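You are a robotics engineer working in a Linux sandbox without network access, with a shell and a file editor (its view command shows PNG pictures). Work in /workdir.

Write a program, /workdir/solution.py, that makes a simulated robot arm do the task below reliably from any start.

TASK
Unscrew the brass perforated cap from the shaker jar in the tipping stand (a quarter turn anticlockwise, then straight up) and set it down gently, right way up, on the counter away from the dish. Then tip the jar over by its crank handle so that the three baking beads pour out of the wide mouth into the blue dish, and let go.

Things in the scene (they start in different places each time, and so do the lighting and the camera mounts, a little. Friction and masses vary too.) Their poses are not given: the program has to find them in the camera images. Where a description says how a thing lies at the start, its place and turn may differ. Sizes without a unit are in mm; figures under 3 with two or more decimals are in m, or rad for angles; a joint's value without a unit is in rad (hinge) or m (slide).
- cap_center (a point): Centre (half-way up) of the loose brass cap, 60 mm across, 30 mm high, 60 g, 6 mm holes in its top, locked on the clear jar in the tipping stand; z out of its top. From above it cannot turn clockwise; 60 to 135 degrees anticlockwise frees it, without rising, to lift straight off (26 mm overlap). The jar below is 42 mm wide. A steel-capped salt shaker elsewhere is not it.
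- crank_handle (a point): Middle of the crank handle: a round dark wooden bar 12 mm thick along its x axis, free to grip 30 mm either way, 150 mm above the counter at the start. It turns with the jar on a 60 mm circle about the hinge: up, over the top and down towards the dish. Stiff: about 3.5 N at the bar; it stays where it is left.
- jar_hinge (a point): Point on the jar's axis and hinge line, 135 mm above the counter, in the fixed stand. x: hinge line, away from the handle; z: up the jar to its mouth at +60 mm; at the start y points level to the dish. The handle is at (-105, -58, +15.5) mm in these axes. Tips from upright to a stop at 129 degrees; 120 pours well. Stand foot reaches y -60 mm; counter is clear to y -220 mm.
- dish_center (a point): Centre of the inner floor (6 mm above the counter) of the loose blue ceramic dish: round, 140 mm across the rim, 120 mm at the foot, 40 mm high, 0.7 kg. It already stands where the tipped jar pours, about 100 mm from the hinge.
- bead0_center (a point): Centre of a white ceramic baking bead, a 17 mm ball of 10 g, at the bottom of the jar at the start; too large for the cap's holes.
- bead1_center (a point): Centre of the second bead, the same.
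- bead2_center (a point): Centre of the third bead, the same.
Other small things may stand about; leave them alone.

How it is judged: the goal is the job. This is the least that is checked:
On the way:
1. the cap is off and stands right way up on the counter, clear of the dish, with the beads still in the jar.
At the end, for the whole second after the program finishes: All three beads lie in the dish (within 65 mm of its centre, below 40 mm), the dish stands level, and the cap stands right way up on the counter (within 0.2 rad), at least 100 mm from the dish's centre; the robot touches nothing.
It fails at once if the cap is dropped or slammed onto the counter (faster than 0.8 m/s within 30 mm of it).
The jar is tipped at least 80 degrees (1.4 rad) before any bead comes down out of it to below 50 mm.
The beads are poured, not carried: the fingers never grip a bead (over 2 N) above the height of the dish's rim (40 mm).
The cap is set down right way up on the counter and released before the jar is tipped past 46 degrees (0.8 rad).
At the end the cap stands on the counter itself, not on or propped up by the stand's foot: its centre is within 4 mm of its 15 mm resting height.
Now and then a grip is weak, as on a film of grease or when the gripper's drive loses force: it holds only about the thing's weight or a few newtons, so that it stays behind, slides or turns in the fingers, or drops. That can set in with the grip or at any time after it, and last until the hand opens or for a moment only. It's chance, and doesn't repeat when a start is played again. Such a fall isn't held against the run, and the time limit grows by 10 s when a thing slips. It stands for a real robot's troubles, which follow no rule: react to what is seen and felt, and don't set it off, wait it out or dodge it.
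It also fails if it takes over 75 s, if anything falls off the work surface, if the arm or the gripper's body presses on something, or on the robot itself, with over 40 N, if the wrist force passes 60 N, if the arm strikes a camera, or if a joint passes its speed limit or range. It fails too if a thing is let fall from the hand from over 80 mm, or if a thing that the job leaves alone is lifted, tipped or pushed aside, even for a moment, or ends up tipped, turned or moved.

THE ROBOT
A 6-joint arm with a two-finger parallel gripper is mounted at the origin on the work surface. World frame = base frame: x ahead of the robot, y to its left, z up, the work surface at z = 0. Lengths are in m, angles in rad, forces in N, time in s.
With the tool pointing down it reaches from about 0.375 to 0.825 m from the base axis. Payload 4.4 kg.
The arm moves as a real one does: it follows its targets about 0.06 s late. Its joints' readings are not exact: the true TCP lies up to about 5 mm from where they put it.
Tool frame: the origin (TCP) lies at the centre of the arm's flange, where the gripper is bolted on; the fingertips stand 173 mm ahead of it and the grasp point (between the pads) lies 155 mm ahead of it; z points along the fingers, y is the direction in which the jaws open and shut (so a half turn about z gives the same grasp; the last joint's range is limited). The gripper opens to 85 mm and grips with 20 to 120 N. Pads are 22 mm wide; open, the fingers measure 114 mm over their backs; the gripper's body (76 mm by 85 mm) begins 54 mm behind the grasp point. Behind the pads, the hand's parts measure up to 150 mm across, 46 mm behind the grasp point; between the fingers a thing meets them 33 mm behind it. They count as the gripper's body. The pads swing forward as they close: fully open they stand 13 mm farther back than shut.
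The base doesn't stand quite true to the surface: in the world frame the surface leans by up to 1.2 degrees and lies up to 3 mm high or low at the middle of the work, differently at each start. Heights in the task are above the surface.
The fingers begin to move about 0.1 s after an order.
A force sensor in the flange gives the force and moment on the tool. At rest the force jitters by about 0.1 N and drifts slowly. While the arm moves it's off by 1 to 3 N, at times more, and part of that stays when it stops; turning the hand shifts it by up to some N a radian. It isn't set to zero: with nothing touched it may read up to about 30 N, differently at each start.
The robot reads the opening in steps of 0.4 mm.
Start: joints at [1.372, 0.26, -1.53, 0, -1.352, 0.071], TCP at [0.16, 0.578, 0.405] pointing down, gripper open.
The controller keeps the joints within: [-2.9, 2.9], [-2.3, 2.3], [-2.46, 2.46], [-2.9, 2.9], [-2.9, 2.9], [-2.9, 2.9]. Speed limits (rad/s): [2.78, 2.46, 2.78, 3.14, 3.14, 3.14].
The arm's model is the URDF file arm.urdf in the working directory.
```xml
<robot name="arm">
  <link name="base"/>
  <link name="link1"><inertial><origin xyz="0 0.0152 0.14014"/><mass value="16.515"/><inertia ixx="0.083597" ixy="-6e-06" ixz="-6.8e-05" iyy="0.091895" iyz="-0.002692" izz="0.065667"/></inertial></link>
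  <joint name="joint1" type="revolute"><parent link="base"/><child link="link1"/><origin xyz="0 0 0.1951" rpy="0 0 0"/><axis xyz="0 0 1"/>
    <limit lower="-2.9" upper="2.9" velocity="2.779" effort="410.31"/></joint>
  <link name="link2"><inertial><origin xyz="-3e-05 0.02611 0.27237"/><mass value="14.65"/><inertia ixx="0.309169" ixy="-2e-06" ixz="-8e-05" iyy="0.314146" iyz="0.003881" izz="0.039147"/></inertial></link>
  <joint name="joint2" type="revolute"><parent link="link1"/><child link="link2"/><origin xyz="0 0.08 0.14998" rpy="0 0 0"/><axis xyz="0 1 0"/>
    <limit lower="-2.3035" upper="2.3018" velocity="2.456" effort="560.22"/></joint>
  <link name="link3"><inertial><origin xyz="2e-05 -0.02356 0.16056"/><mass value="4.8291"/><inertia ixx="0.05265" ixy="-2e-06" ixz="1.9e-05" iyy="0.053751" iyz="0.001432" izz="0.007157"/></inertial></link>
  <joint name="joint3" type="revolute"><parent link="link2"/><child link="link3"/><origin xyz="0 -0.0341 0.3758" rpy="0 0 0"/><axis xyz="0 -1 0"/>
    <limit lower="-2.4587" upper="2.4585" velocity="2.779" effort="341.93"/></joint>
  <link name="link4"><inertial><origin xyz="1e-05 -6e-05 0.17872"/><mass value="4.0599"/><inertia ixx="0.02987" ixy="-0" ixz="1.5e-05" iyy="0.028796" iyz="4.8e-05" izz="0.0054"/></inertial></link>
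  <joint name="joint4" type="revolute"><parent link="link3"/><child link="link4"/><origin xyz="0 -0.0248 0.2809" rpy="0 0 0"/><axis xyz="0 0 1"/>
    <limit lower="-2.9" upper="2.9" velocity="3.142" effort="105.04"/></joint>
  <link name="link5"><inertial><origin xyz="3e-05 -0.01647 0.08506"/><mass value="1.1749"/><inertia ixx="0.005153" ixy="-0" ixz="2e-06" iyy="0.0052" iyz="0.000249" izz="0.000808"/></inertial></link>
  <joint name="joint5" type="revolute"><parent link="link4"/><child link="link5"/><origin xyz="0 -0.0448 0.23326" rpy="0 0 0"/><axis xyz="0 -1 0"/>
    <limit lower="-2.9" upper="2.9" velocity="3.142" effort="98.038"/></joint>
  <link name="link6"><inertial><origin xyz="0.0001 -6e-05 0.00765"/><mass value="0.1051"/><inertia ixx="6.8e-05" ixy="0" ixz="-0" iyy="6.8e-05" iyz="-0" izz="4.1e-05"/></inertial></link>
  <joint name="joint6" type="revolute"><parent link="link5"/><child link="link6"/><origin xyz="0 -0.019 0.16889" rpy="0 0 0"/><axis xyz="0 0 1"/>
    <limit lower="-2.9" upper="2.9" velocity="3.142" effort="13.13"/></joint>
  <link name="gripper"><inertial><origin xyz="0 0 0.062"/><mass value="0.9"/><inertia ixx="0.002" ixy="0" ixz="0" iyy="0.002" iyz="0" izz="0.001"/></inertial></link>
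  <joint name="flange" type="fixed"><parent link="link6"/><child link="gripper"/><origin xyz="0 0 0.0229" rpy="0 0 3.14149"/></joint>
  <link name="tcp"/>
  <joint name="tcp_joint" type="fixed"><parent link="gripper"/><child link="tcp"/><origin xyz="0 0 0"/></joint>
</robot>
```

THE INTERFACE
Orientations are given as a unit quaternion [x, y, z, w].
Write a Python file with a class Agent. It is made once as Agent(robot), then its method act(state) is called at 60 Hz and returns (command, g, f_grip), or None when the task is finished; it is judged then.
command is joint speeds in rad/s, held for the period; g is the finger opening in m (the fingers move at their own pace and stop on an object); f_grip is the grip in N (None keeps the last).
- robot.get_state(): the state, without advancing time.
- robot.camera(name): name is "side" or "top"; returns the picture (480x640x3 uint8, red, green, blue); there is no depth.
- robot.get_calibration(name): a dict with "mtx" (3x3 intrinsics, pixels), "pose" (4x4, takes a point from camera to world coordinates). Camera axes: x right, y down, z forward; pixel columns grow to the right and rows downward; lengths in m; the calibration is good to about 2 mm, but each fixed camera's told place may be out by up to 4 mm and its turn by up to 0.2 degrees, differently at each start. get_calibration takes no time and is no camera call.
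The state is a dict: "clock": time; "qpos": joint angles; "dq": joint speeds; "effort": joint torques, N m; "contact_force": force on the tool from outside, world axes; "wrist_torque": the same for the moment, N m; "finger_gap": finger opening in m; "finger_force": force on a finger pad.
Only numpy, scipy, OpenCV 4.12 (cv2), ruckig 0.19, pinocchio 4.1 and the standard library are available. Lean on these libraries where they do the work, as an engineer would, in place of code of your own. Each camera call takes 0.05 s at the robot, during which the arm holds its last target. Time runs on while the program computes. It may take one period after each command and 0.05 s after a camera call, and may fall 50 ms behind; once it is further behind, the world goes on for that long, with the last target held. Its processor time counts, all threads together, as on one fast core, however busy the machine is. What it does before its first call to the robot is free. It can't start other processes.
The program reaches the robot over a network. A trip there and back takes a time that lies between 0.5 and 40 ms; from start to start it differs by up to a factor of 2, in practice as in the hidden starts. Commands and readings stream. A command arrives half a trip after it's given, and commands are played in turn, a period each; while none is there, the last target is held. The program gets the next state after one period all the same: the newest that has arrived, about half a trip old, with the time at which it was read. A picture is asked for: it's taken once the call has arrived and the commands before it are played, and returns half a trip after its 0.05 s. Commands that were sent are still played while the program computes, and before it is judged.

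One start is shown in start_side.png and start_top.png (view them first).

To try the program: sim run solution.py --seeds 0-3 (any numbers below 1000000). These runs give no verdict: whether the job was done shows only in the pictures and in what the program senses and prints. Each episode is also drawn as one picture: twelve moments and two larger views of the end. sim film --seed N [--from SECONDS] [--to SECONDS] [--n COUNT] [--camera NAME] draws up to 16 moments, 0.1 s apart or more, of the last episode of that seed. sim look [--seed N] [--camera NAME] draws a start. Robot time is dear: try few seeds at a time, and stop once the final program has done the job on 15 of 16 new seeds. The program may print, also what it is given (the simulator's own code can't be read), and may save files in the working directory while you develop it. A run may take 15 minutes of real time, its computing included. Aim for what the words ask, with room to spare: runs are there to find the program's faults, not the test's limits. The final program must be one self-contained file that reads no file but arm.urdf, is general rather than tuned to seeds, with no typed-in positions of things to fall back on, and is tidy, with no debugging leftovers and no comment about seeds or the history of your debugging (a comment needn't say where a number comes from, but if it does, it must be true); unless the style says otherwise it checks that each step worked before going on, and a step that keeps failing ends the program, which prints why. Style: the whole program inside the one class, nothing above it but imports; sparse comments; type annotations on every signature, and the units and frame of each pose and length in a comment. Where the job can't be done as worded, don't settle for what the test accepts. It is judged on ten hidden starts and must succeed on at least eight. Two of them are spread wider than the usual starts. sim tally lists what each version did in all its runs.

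View /workdir/start_side.png

View /workdir/start_top.png

```bash
cd /workdir; ls -la; sim --help; sim run --help; sim look --help; sim film --help; nproc; python3 -V; cat arm.urdf | head -50
```

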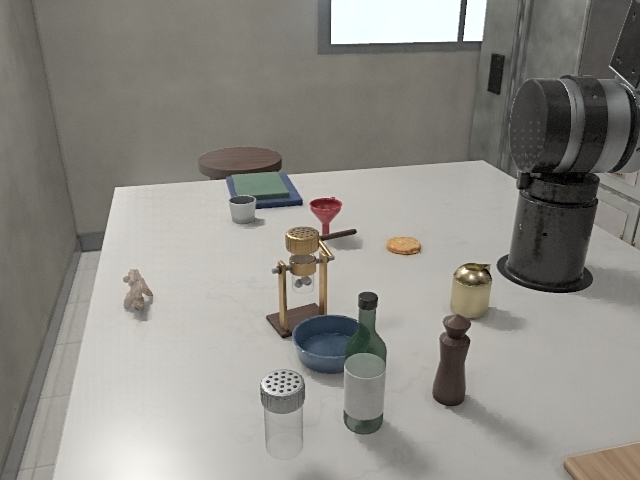

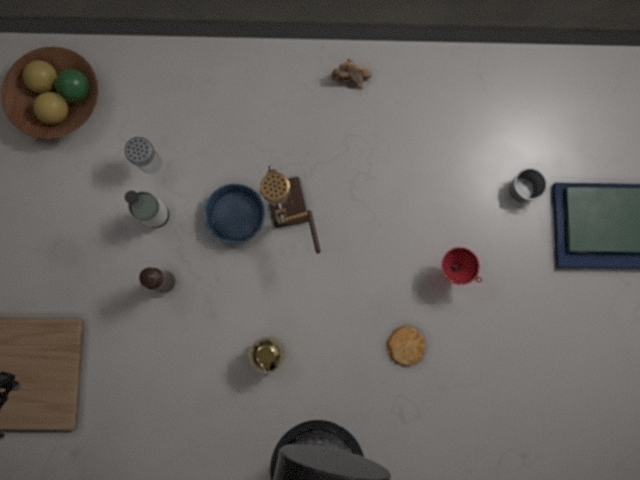

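```text
total 740
drwxr-xr-x  3 agent agent   4096 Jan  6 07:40 .
drwxr-xr-x 23 root  root    4096 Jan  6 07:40 ..
-rw-r--r--  1 agent agent   3034 Jan  1  1970 arm.urdf
drwxr-xr-x  2 agent agent   4096 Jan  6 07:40 pics
-rw-r--r--  1 agent agent 361300 Jan  1  1970 start_side.png
-rw-r--r--  1 agent agent 373237 Jan  1  1970 start_top.png
usage: sim [-h] {run,look,film,tally} ...

positional arguments:
  {run,look,film,tally}

options:
  -h, --help            show this help message and exit
usage: sim run [-h] [--seeds SEEDS] [--film] program

positional arguments:
  program

options:
  -h, --help     show this help message and exit
  --seeds SEEDS
  --film
usage: sim look [-h] [--seed SEED] [--camera CAMERA]

options:
  -h, --help       show this help message and exit
  --seed SEED
  --camera CAMERA
usage: sim film [-h] [--seed SEED] [--from START] [--to STOP] [--n N]
                [--camera CAMERA]

options:
  -h, --help       show this help message and exit
  --seed SEED
  --from START
  --to STOP
  --n N
  --camera CAMERA
4
Python 3.13.15
<robot name="arm">
  <link name="base"/>
  <link name="link1"><inertial><origin xyz="0 0.0152 0.14014"/><mass value="16.515"/><inertia ixx="0.083597" ixy="-6e-06" ixz="-6.8e-05" iyy="0.091895" iyz="-0.002692" izz="0.065667"/></inertial></link>
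  <joint name="joint1" type="revolute"><parent link="base"/><child link="link1"/><origin xyz="0 0 0.1951" rpy="0 0 0"/><axis xyz="0 0 1"/>
    <limit lower="-2.9" upper="2.9" velocity="2.779" effort="410.31"/></joint>
  <link name="link2"><inertial><origin xyz="-3e-05 0.02611 0.27237"/><mass value="14.65"/><inertia ixx="0.309169" ixy="-2e-06" ixz="-8e-05" iyy="0.314146" iyz="0.003881" izz="0.039147"/></inertial></link>
  <joint name="joint2" type="revolute"><parent link="link1"/><child link="link2"/><origin xyz="0 0.08 0.14998" rpy="0 0 0"/><axis xyz="0 1 0"/>
    <limit lower="-2.3035" upper="2.3018" velocity="2.456" effort="560.22"/></joint>
  <link name="link3"><inertial><origin xyz="2e-05 -0.02356 0.16056"/><mass value="4.8291"/><inertia ixx="0.05265" ixy="-2e-06" ixz="1.9e-05" iyy="0.053751" iyz="0.001432" izz="0.007157"/></inertial></link>
  <joint name="joint3" type="revolute"><parent link="link2"/><child link="link3"/><origin xyz="0 -0.0341 0.3758" rpy="0 0 0"/><axis xyz="0 -1 0"/>
    <limit lower="-2.4587" upper="2.4585" velocity="2.779" effort="341.93"/></joint>
  <link name="link4"><inertial><origin xyz="1e-05 -6e-05 0.17872"/><mass value="4.0599"/><inertia ixx="0.02987" ixy="-0" ixz="1.5e-05" iyy="0.028796" iyz="4.8e-05" izz="0.0054"/></inertial></link>
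  <joint name="joint4" type="revolute"><parent link="link3"/><child link="link4"/><origin xyz="0 -0.0248 0.2809" rpy="0 0 0"/><axis xyz="0 0 1"/>
    <limit lower="-2.9" upper="2.9" velocity="3.142" effort="105.04"/></joint>
  <link name="link5"><inertial><origin xyz="3e-05 -0.01647 0.08506"/><mass value="1.1749"/><inertia ixx="0.005153" ixy="-0" ixz="2e-06" iyy="0.0052" iyz="0.000249" izz="0.000808"/></inertial></link>
  <joint name="joint5" type="revolute"><parent link="link4"/><child link="link5"/><origin xyz="0 -0.0448 0.23326" rpy="0 0 0"/><axis xyz="0 -1 0"/>
    <limit lower="-2.9" upper="2.9" velocity="3.142" effort="98.038"/></joint>
  <link name="link6"><inertial><origin xyz="0.0001 -6e-05 0.00765"/><mass value="0.1051"/><inertia ixx="6.8e-05" ixy="0" ixz="-0" iyy="6.8e-05" iyz="-0" izz="4.1e-05"/></inertial></link>
  <joint name="joint6" type="revolute"><parent link="link5"/><child link="link6"/><origin xyz="0 -0.019 0.16889" rpy="0 0 0"/><axis xyz="0 0 1"/>
    <limit lower="-2.9" upper="2.9" velocity="3.142" effort="13.13"/></joint>
  <link name="gripper"><inertial><origin xyz="0 0 0.062"/><mass value="0.9"/><inertia ixx="0.002" ixy="0" ixz="0" iyy="0.002" iyz="0" izz="0.001"/></inertial></link>
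  <joint name="flange" type="fixed"><parent link="link6"/><child link="gripper"/><origin xyz="0 0 0.0229" rpy="0 0 3.14149"/></joint>
  <link name="tcp"/>
  <joint name="tcp_joint" type="fixed"><parent link="gripper"/><child link="tcp"/><origin xyz="0 0 0"/></joint>
</robot>
```

```bash
cd /workdir; time sim look --seed 1; sim look --seed 2 --camera top; ls pics; sim tally
```

```text
picture: /workdir/pics/look_1.png
picture: /workdir/pics/look_2.png
look_1.png
look_2.png
no runs yet

real	0m2.547s
user	0m0.026s
sys	0m0.008s
```

View /workdir/pics/look_1.png

View /workdir/pics/look_2.png

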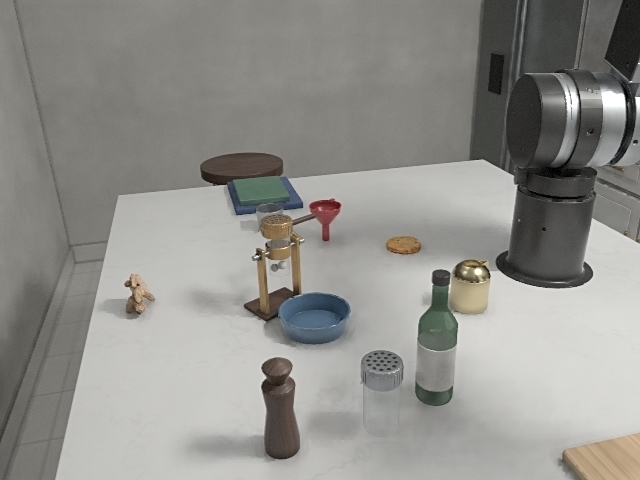

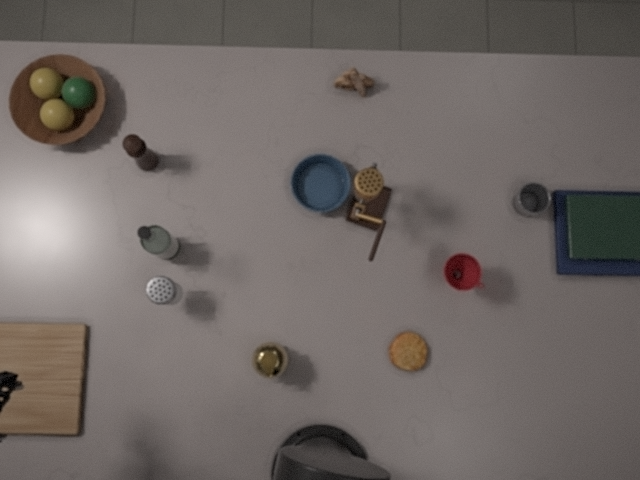

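```bash
cd /workdir; mkdir -p dev data; cat > dev/capture.py <<'E'
import numpy as np, pickle, time, os
class Agent:
    def __init__(self, robot):
        self.r=robot
    def act(self, s):
        d={'state':s}
        for n in ('top','side'):
            d[n]=[self.r.camera(n) for _ in range(3)]
            d[n+'_cal']=self.r.get_calibration(n)
        k=len(os.listdir('data'))
        pickle.dump(d,open(f'data/cap_{k:02d}.pkl','wb'))
        np.set_printoptions(precision=4,suppress=True)
        print(k,os.getcwd(), s, d['top_cal'], d['side_cal'])
        return None
E
time sim run dev/capture.py --seeds 0-1; ls data pics
```

```text
seed 0: ran (1.61 s)
  peaks (forces smoothed over 0.04 s; joint_speed as a share of its limit): {'wrist_N': 0.07, 'joint_speed': 0.0}
  printed:
    1 /workdir {'clock': 0.0, 'qpos': array([ 1.3722,  0.2605, -1.5304,  0.0001, -1.3517,  0.0713]), 'dq': array([ 0.0013, -0.0007, -0.003 , -0.0003, -0.0006, -0.0002]), 'effort': array([  0.0509, -73.7458,  46.4249,  -1.3358,  -0.0547,   0.0059]), 'contact_force': array([ 2.3007,  4.2341, -7.0802]), 'wrist_torque': array([ 0.1108, -0.138 , -0.045 ]), 'finger_force': 0.0, 'finger_gap': 0.08552699999999999} {'mtx': array([[623.4598,   0.    , 317.8121],
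           [  0.    , 623.4598, 231.3068],
           [  0.    ,   0.    ,   1.    ]]), 'pose': array([[-0.0059, -0.9869,  0.1613,  0.3129],
           [-0.9999,  0.0074,  0.0085,  0.0021],
           [-0.0096, -0.1613, -0.9869,  1.4187],
           [ 0.    ,  0.    ,  0.    ,  1.    ]])} {'mtx': array([[581.7953,   0.    , 326.6705],
           [  0.    , 581.7953, 246.5447],
           [  0.    ,   0.    ,   1.    ]]), 'pose': array([[-0.9735,  0.0755, -0.216 ,  0.7741],
           [ 0.2279,  0.4052, -0.8854,  1.0282],
           [ 0.0207, -0.9111, -0.4117,  0.6044],
           [ 0.    ,  0.    ,  0.    ,  1.    ]])}
seed 1: ran (1.61 s)
  peaks (forces smoothed over 0.04 s; joint_speed as a share of its limit): {'wrist_N': 0.03, 'joint_speed': 0.0}
  printed:
    0 /workdir {'clock': 0.0, 'qpos': array([ 1.3722,  0.2605, -1.5304,  0.0001, -1.3517,  0.0713]), 'dq': array([-0.0002,  0.0004, -0.0025, -0.0002,  0.0028,  0.0021]), 'effort': array([ -1.    , -72.5009,  46.6554,  -1.3822,   0.0146,   0.0137]), 'contact_force': array([ 0.5786, -4.1705, -1.8293]), 'wrist_torque': array([-0.0332,  0.0225, -0.0391]), 'finger_force': 0.0, 'finger_gap': 0.08552699999999999} {'mtx': array([[623.4598,   0.    , 317.8121],
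           [  0.    , 623.4598, 231.3068],
           [  0.    ,   0.    ,   1.    ]]), 'pose': array([[-0.02  , -0.9881,  0.1525,  0.3212],
           [-0.9998,  0.0201, -0.0012,  0.0292],
           [-0.0019, -0.1525, -0.9883,  1.4421],
           [ 0.    ,  0.    ,  0.    ,  1.    ]])} {'mtx': array([[581.7953,   0.    , 326.6705],
           [  0.    , 581.7953, 246.5447],
           [  0.    ,   0.    ,   1.    ]]), 'pose': array([[-0.9686,  0.1056, -0.2249,  0.7834],
           [ 0.2484,  0.3926, -0.8855,  1.0501],
           [-0.0053, -0.9136, -0.4065,  0.5992],
           [ 0.    ,  0.    ,  0.    ,  1.    ]])}
2 run
data:
cap_00.pkl
cap_01.pkl

pics:
look_1.png
look_2.png

real	0m4.148s
user	0m0.020s
sys	0m0.008s
```

```bash
cd /workdir; mv data/cap_01.pkl data/s0.pkl; mv data/cap_00.pkl data/s1.pkl; cat > dev/capture.py <<'E'
import numpy as np, pickle
class Agent:
    def __init__(self, robot):
        self.r=robot
    def act(self, s):
        d={'state':s}
        for n in ('top','side'):
            d[n]=[self.r.camera(n) for _ in range(2)]
            d[n+'_cal']=self.r.get_calibration(n)
        k='%06d'%int(d['top_cal']['pose'][0,3]*1e6)
        pickle.dump(d,open(f'data/cap_{k}.pkl','wb'))
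        print('KEY',k)
        return None
E
sim run dev/capture.py --seeds 2-15 | awk '/^seed/{s=$2; sub(":","",s)} /KEY/{system("mv data/cap_"$2".pkl data/s"s".pkl")}'; ls data
cat > dev/mont.py <<'E'
import pickle,cv2,numpy as np
for cam,(x0,y0,x1,y1) in {'top':(160,90,460,330),'side':(170,170,470,410)}.items():
    ims=[]
    for i in range(16):
        d=pickle.load(open(f'data/s{i}.pkl','rb'))
        im=cv2.resize(d[cam][0][y0:y1,x0:x1,::-1],None,fx=1.5,fy=1.5,interpolation=cv2.INTER_CUBIC)
        cv2.putText(im,str(i),(5,20),0,.7,(0,0,255),2); ims.append(im)
    cv2.imwrite(f'pics/m_{cam}.png',np.vstack([np.hstack(ims[i:i+4]) for i in range(0,16,4)]))
E
python3 dev/mont.py
```

View /workdir/pics/m_top.png

View /workdir/pics/m_side.png

```text
s0.pkl
s1.pkl
s10.pkl
s11.pkl
s12.pkl
s13.pkl
s14.pkl
s15.pkl
s2.pkl
s3.pkl
s4.pkl
s5.pkl
s6.pkl
s7.pkl
s8.pkl
s9.pkl
```

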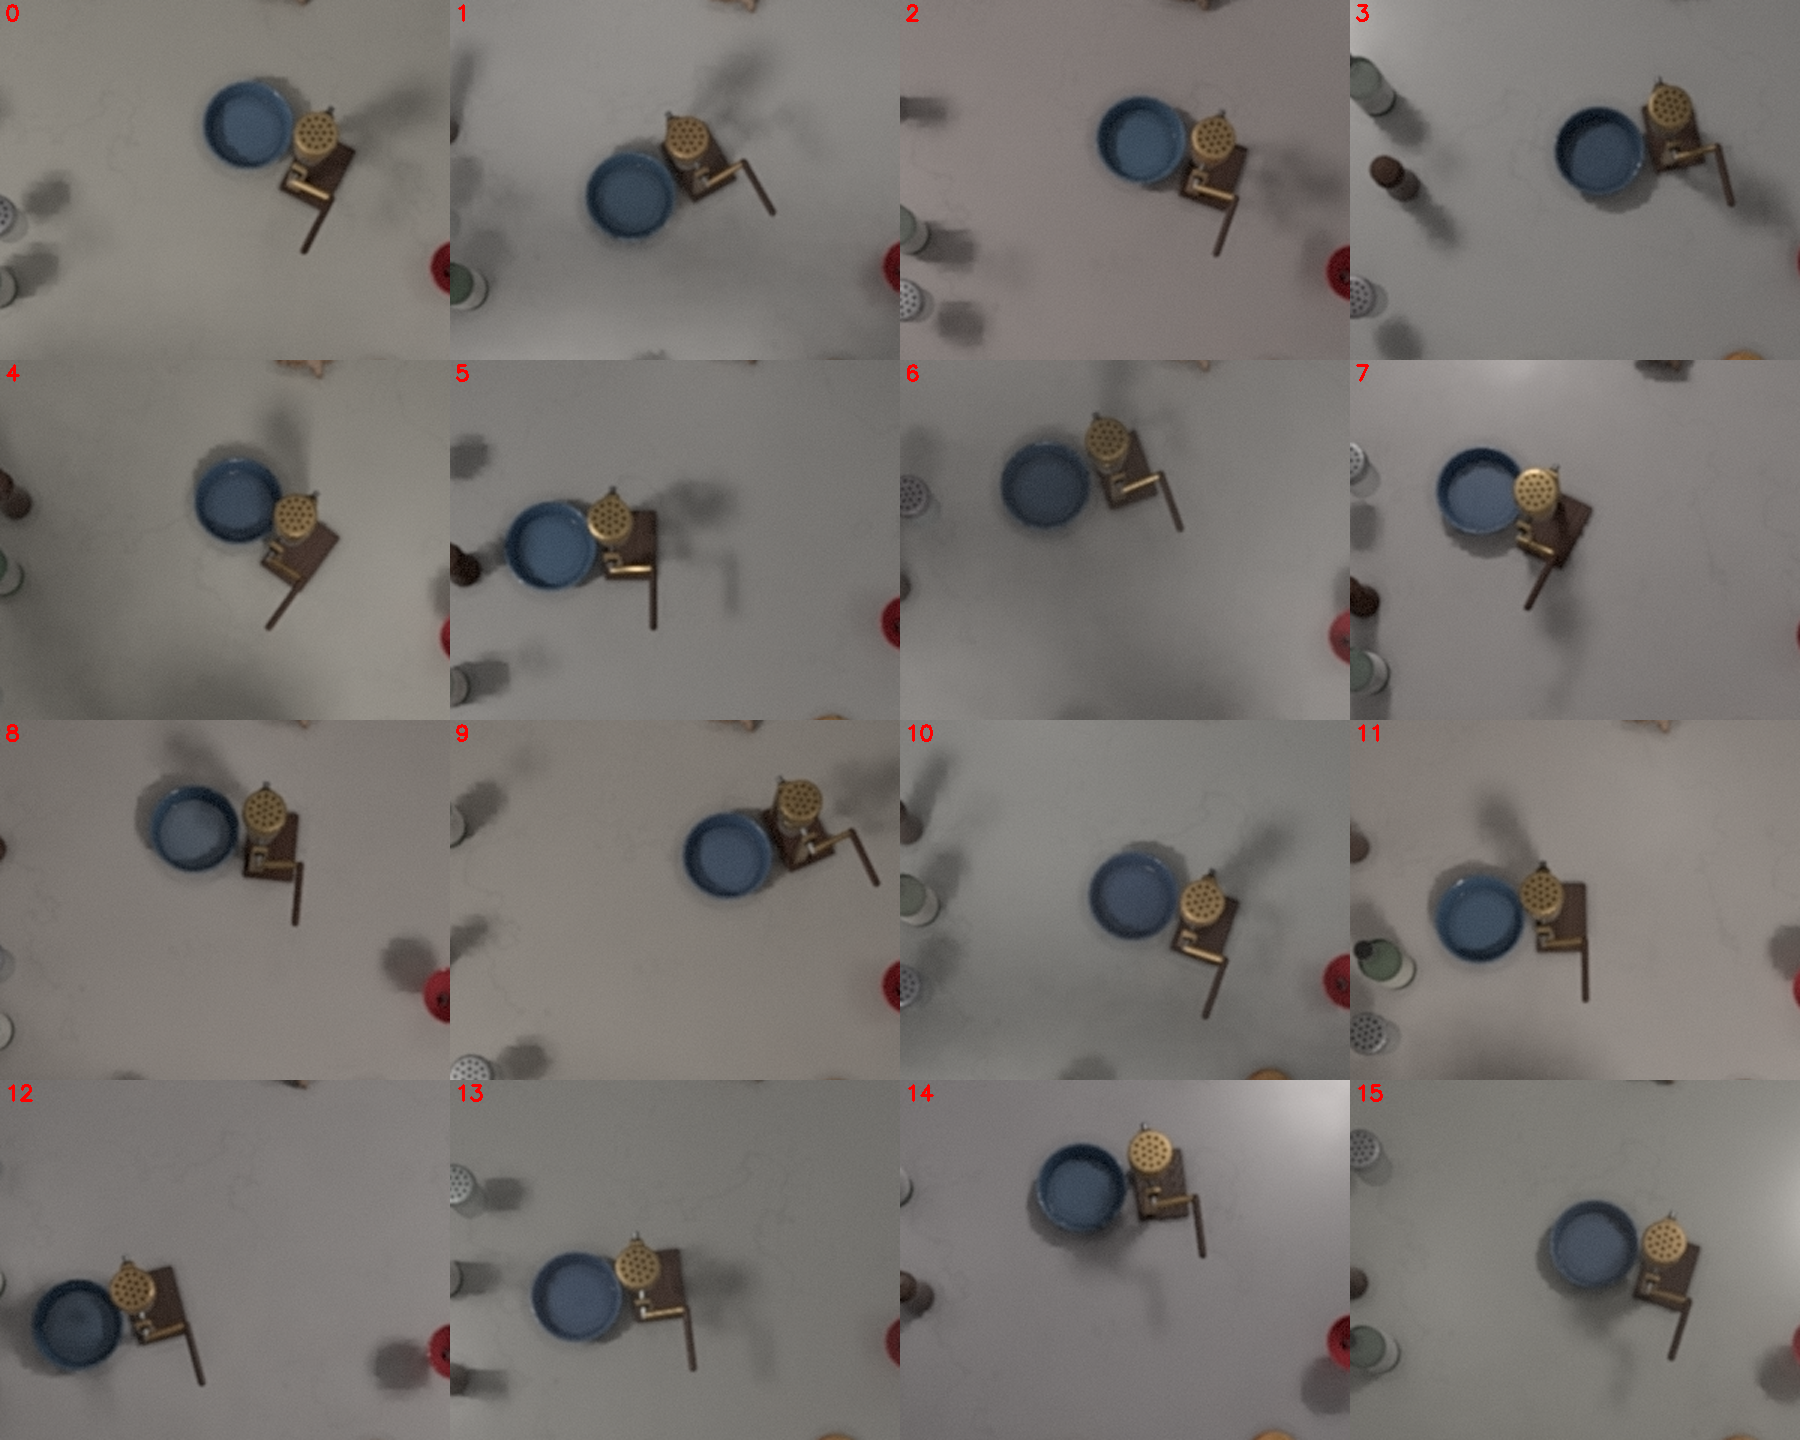

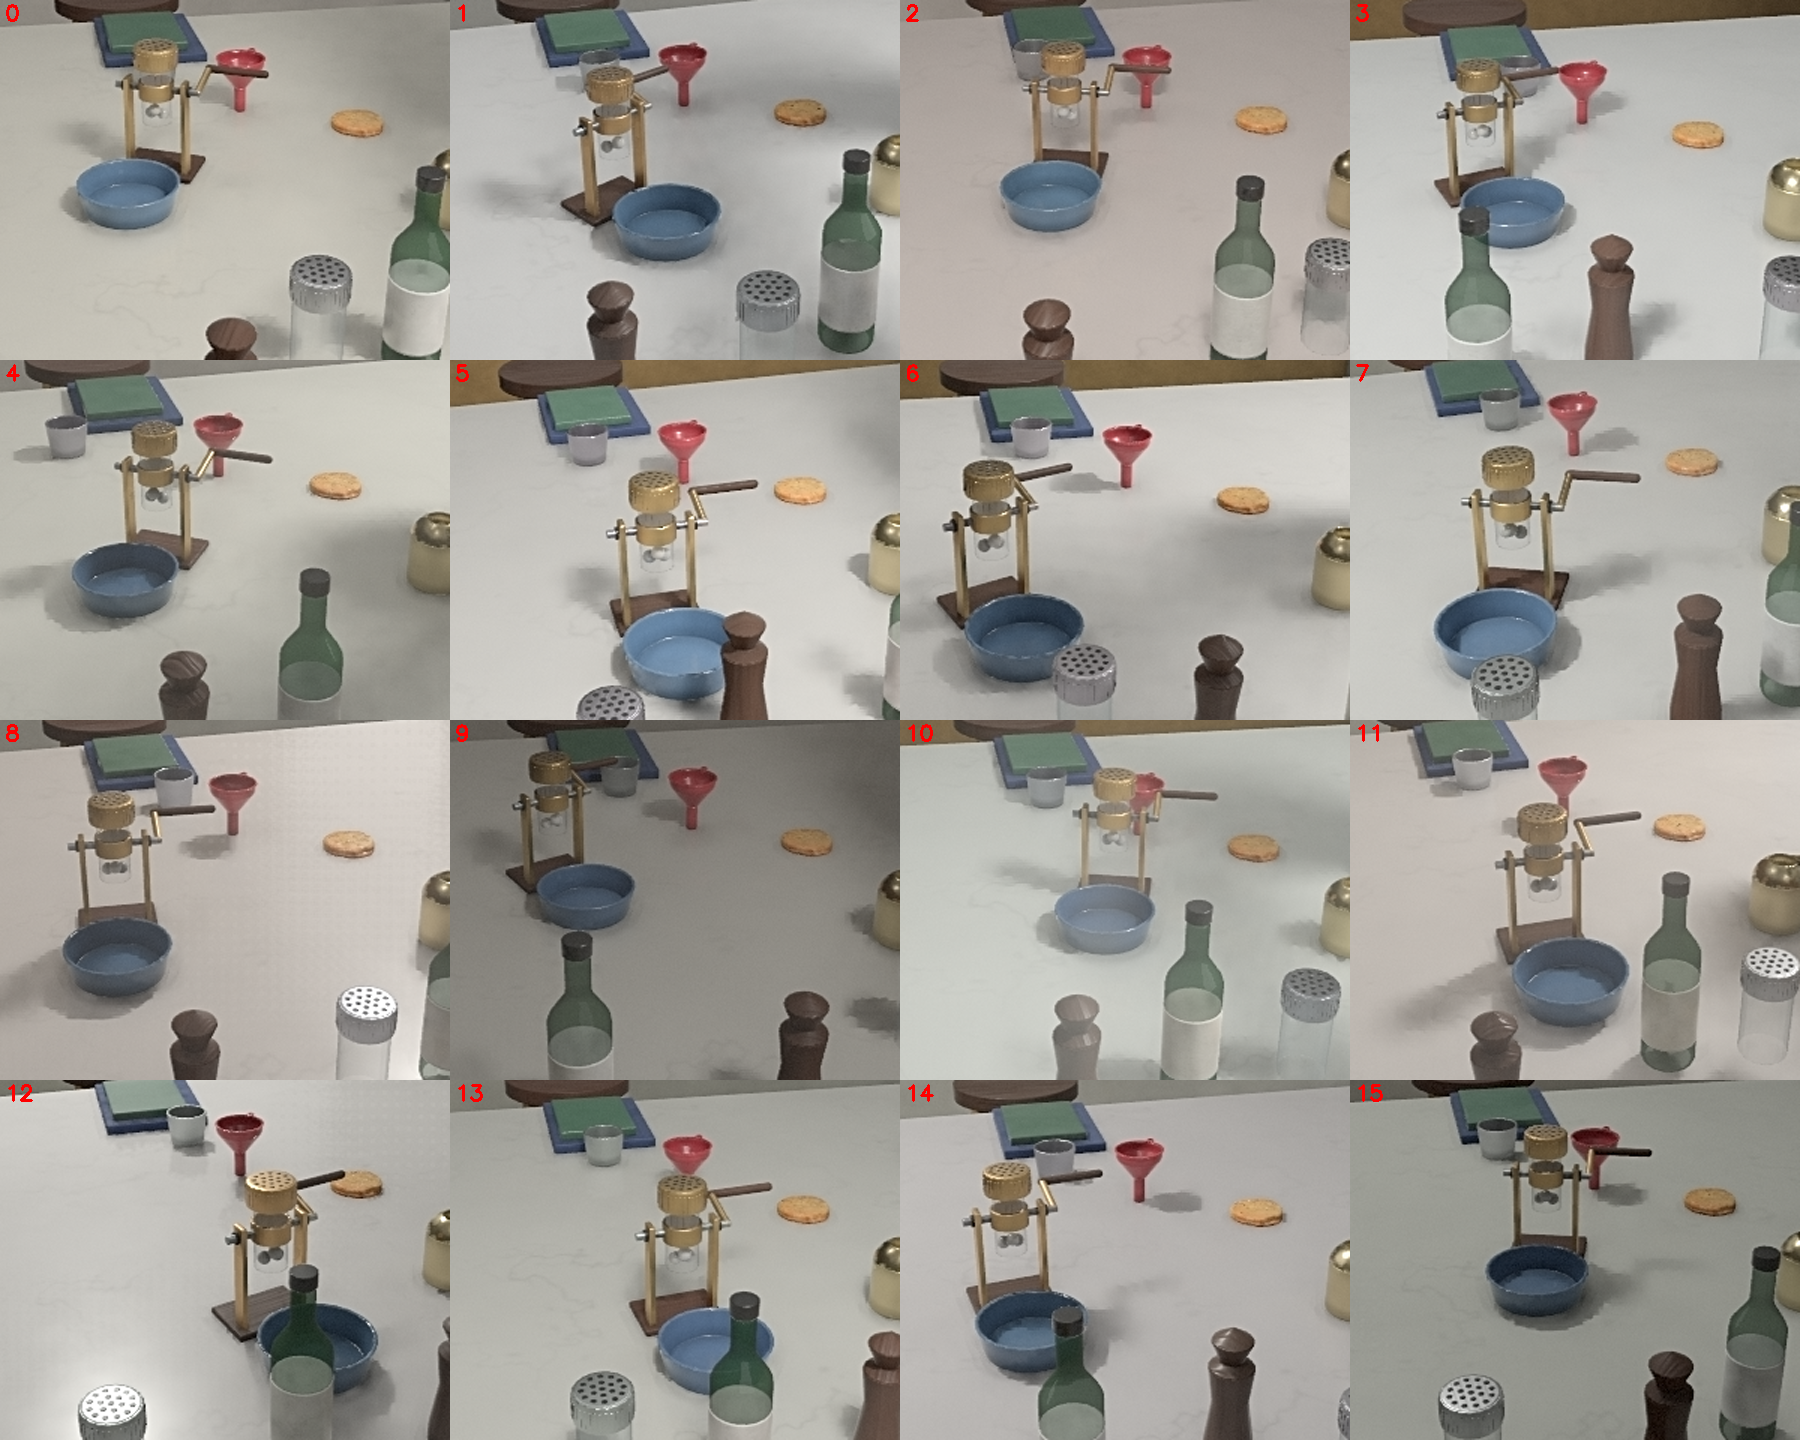

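```bash
cd /workdir; cat > dev/zoom.py <<'E'
import pickle,cv2,numpy as np
def crop(i,cam,cx,cy,r=75,s=6):
    d=pickle.load(open(f'data/s{i}.pkl','rb'))
    im=np.mean(d[cam],0).astype(np.uint8)
    return cv2.resize(im[cy-r:cy+r,cx-r:cx+r,::-1],None,fx=s,fy=s,interpolation=cv2.INTER_CUBIC)
cv2.imwrite('pics/z.png',np.vstack([np.hstack([crop(5,'top',265,215),crop(5,'side',315,305)]),np.hstack([crop(7,'top',280,195),crop(7,'side',290,295)])]))
E
python3 dev/zoom.py
```

View /workdir/pics/z.png

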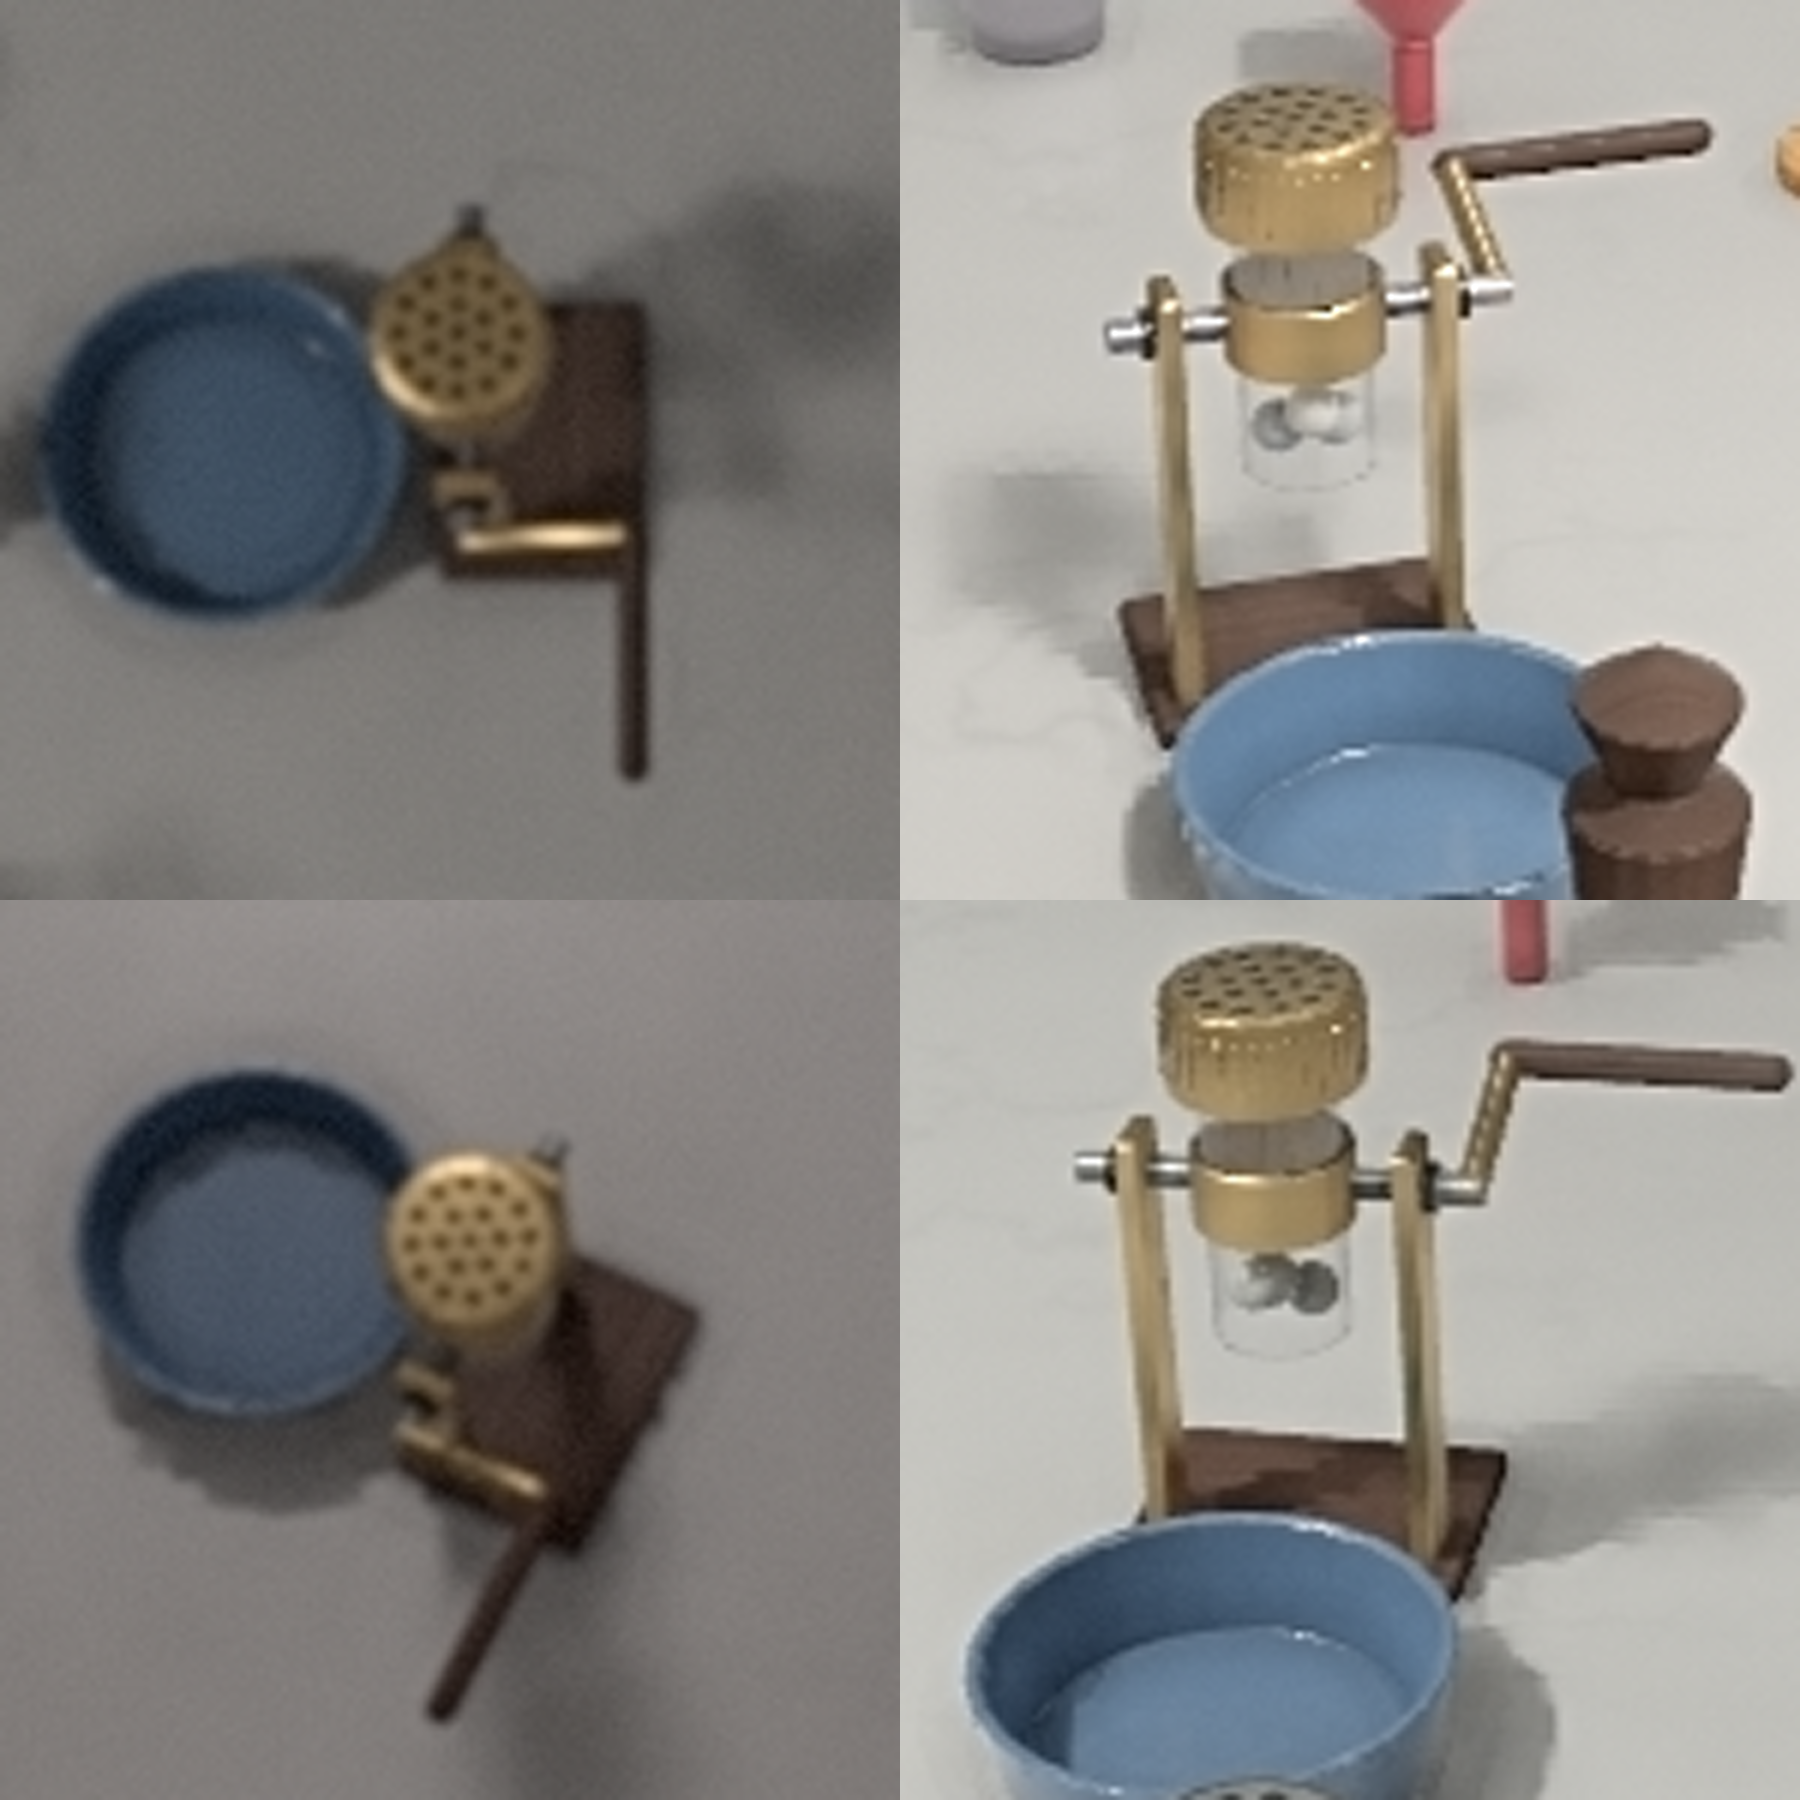

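```bash
cd /workdir; cat > dev/rect.py <<'E'
import pickle,cv2,numpy as np
def proj(cal,P):
    T=np.linalg.inv(cal['pose']); c=P@T[:3,:3].T+T[:3,3]; u=c@cal['mtx'].T
    return (u[...,:2]/u[...,2:]).astype(np.float32)
def rect(im,cal,c,z,half,res):
    g=np.arange(-half,half+res/2,res); X,Y=np.meshgrid(c[0]+g,c[1]+g)
    return cv2.remap(im,proj(cal,np.dstack([X,Y,X*0+z])),None,cv2.INTER_CUBIC)
if __name__=='__main__':
  out=[]
  for i in range(16):
    d=pickle.load(open(f'data/s{i}.pkl','rb')); im=np.mean(d['top'],0).astype(np.float32); cal=d['top_cal']
    r=rect(im,cal,(.6,0),.199,.18,.001); y=(r[...,0]+r[...,1])/2-r[...,2]; y=np.clip(y/r.mean(2),0,.5)
    k=cv2.circle(np.zeros((61,61),np.float32),(30,30),28,1,-1)
    _,_,_,p=cv2.minMaxLoc(cv2.filter2D(y,-1,k)); c=np.array([.42,-.18])+np.array(p)*.001
    r=rect(im,cal,c,.199,.04,.0002)
    g=cv2.GaussianBlur(r[...,0],(0,0),7); m=(g==cv2.erode(g,np.ones((25,25))))
    ys,xs=np.nonzero(m); P=np.c_[xs-200,ys-200]*.2; P=P[np.hypot(*P.T)<25]; P-=P.mean(0); R=np.hypot(*P.T); A=np.degrees(np.arctan2(P[:,1],P[:,0]));o=np.argsort(R)
    print(i,c.round(3),len(P),R[o][1:7].mean().round(2),R[o][7:].mean().round(2),np.sort(A[o][1:7]%360).round(),np.sort(A[o][7:]%360).round())
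    out.append(np.clip(r*1.5,0,255).astype(np.uint8)[...,::-1])
  cv2.imwrite('pics/z.png',np.vstack([np.hstack(out[i:i+4]) for i in range(0,16,4)]))
E
python3 dev/rect.py
```

View /workdir/pics/z.png

```text
0 [ 0.614 -0.095] 17 10.2 19.63 [ 28.  77. 138. 213. 283. 336.] [ 54.  83. 114. 145. 177. 211. 245. 275. 306. 334.]
1 [0.613 0.023] 16 10.26 19.01 [ 30.  76. 130. 211. 289. 344.] [ 83. 111. 140. 175. 210. 246. 279. 309. 338.]
2 [ 0.613 -0.088] 15 10.53 18.42 [ 27.  74. 148. 245. 301. 345.] [ 59.  87. 118. 156. 194. 230. 263. 291.]
3 [ 0.635 -0.071] 18 10.08 20.06 [ 14.  70. 132. 203. 263. 320.] [ 15.  43.  73. 103. 135. 166. 197. 229. 259. 289. 317.]
4 [ 0.593 -0.047] 18 9.95 19.99 [ 25.  81. 145. 211. 274. 330.] [ 26.  54.  84. 114. 145. 178. 208. 240. 270. 299. 328.]
5 [0.575 0.117] 19 9.94 19.96 [ 60. 120. 179. 240. 299. 359.] [ 30.  59.  89. 119. 150. 180. 209. 240. 268. 300. 330. 359.]
6 [0.699 0.054] 16 10.2 19.16 [ 26.  71. 128. 207. 285. 339.] [ 77. 106. 137. 169. 205. 242. 274. 305. 333.]
7 [0.614 0.104] 17 10.21 19.68 [ 38.  87. 142. 211. 287. 347.] [ 10.  91. 119. 149. 180. 214. 247. 280. 312. 342.]
8 [ 0.677 -0.022] 18 9.95 20.02 [ 51. 110. 177. 240. 303. 355.] [ 24.  54.  83. 113. 144. 176. 207. 239. 269. 299. 327.]
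9 [ 0.699 -0.135] 17 10.09 19.53 [  9.  68. 146. 213. 269. 317.] [ 14.  44.  76. 110. 142. 175. 207. 237. 265. 346.]
10 [ 0.537 -0.081] 17 9.96 19.61 [ 39.  90. 153. 227. 297. 350.] [ 68.  96. 126. 157. 190. 224. 257. 289. 318. 347.]
11 [0.562 0.098] 19 10.04 20.0 [  4.  63. 125. 183. 243. 303.] [  4.  33.  63.  93. 123. 153. 184. 213. 243. 273. 303. 333.]
12 [0.512 0.165] 19 9.94 19.99 [ 18.  79. 139. 199. 257. 319.] [ 18.  48.  79. 108. 138. 169. 198. 228. 259. 289. 318. 348.]
13 [0.546 0.089] 19 10.0 19.98 [ 13.  69. 133. 191. 252. 312.] [ 12.  41.  72. 102. 131. 162. 191. 221. 251. 282. 312. 342.]
14 [0.679 0.006] 16 10.26 19.33 [  6.  51. 106. 185. 266. 322.] [ 58.  87. 118. 151. 187. 222. 256. 286. 314.]
15 [ 0.563 -0.067] 18 9.97 19.86 [ 46. 102. 165. 232. 294. 351.] [ 46.  76. 105. 135. 168. 198. 230. 261. 292. 322. 350.]
```

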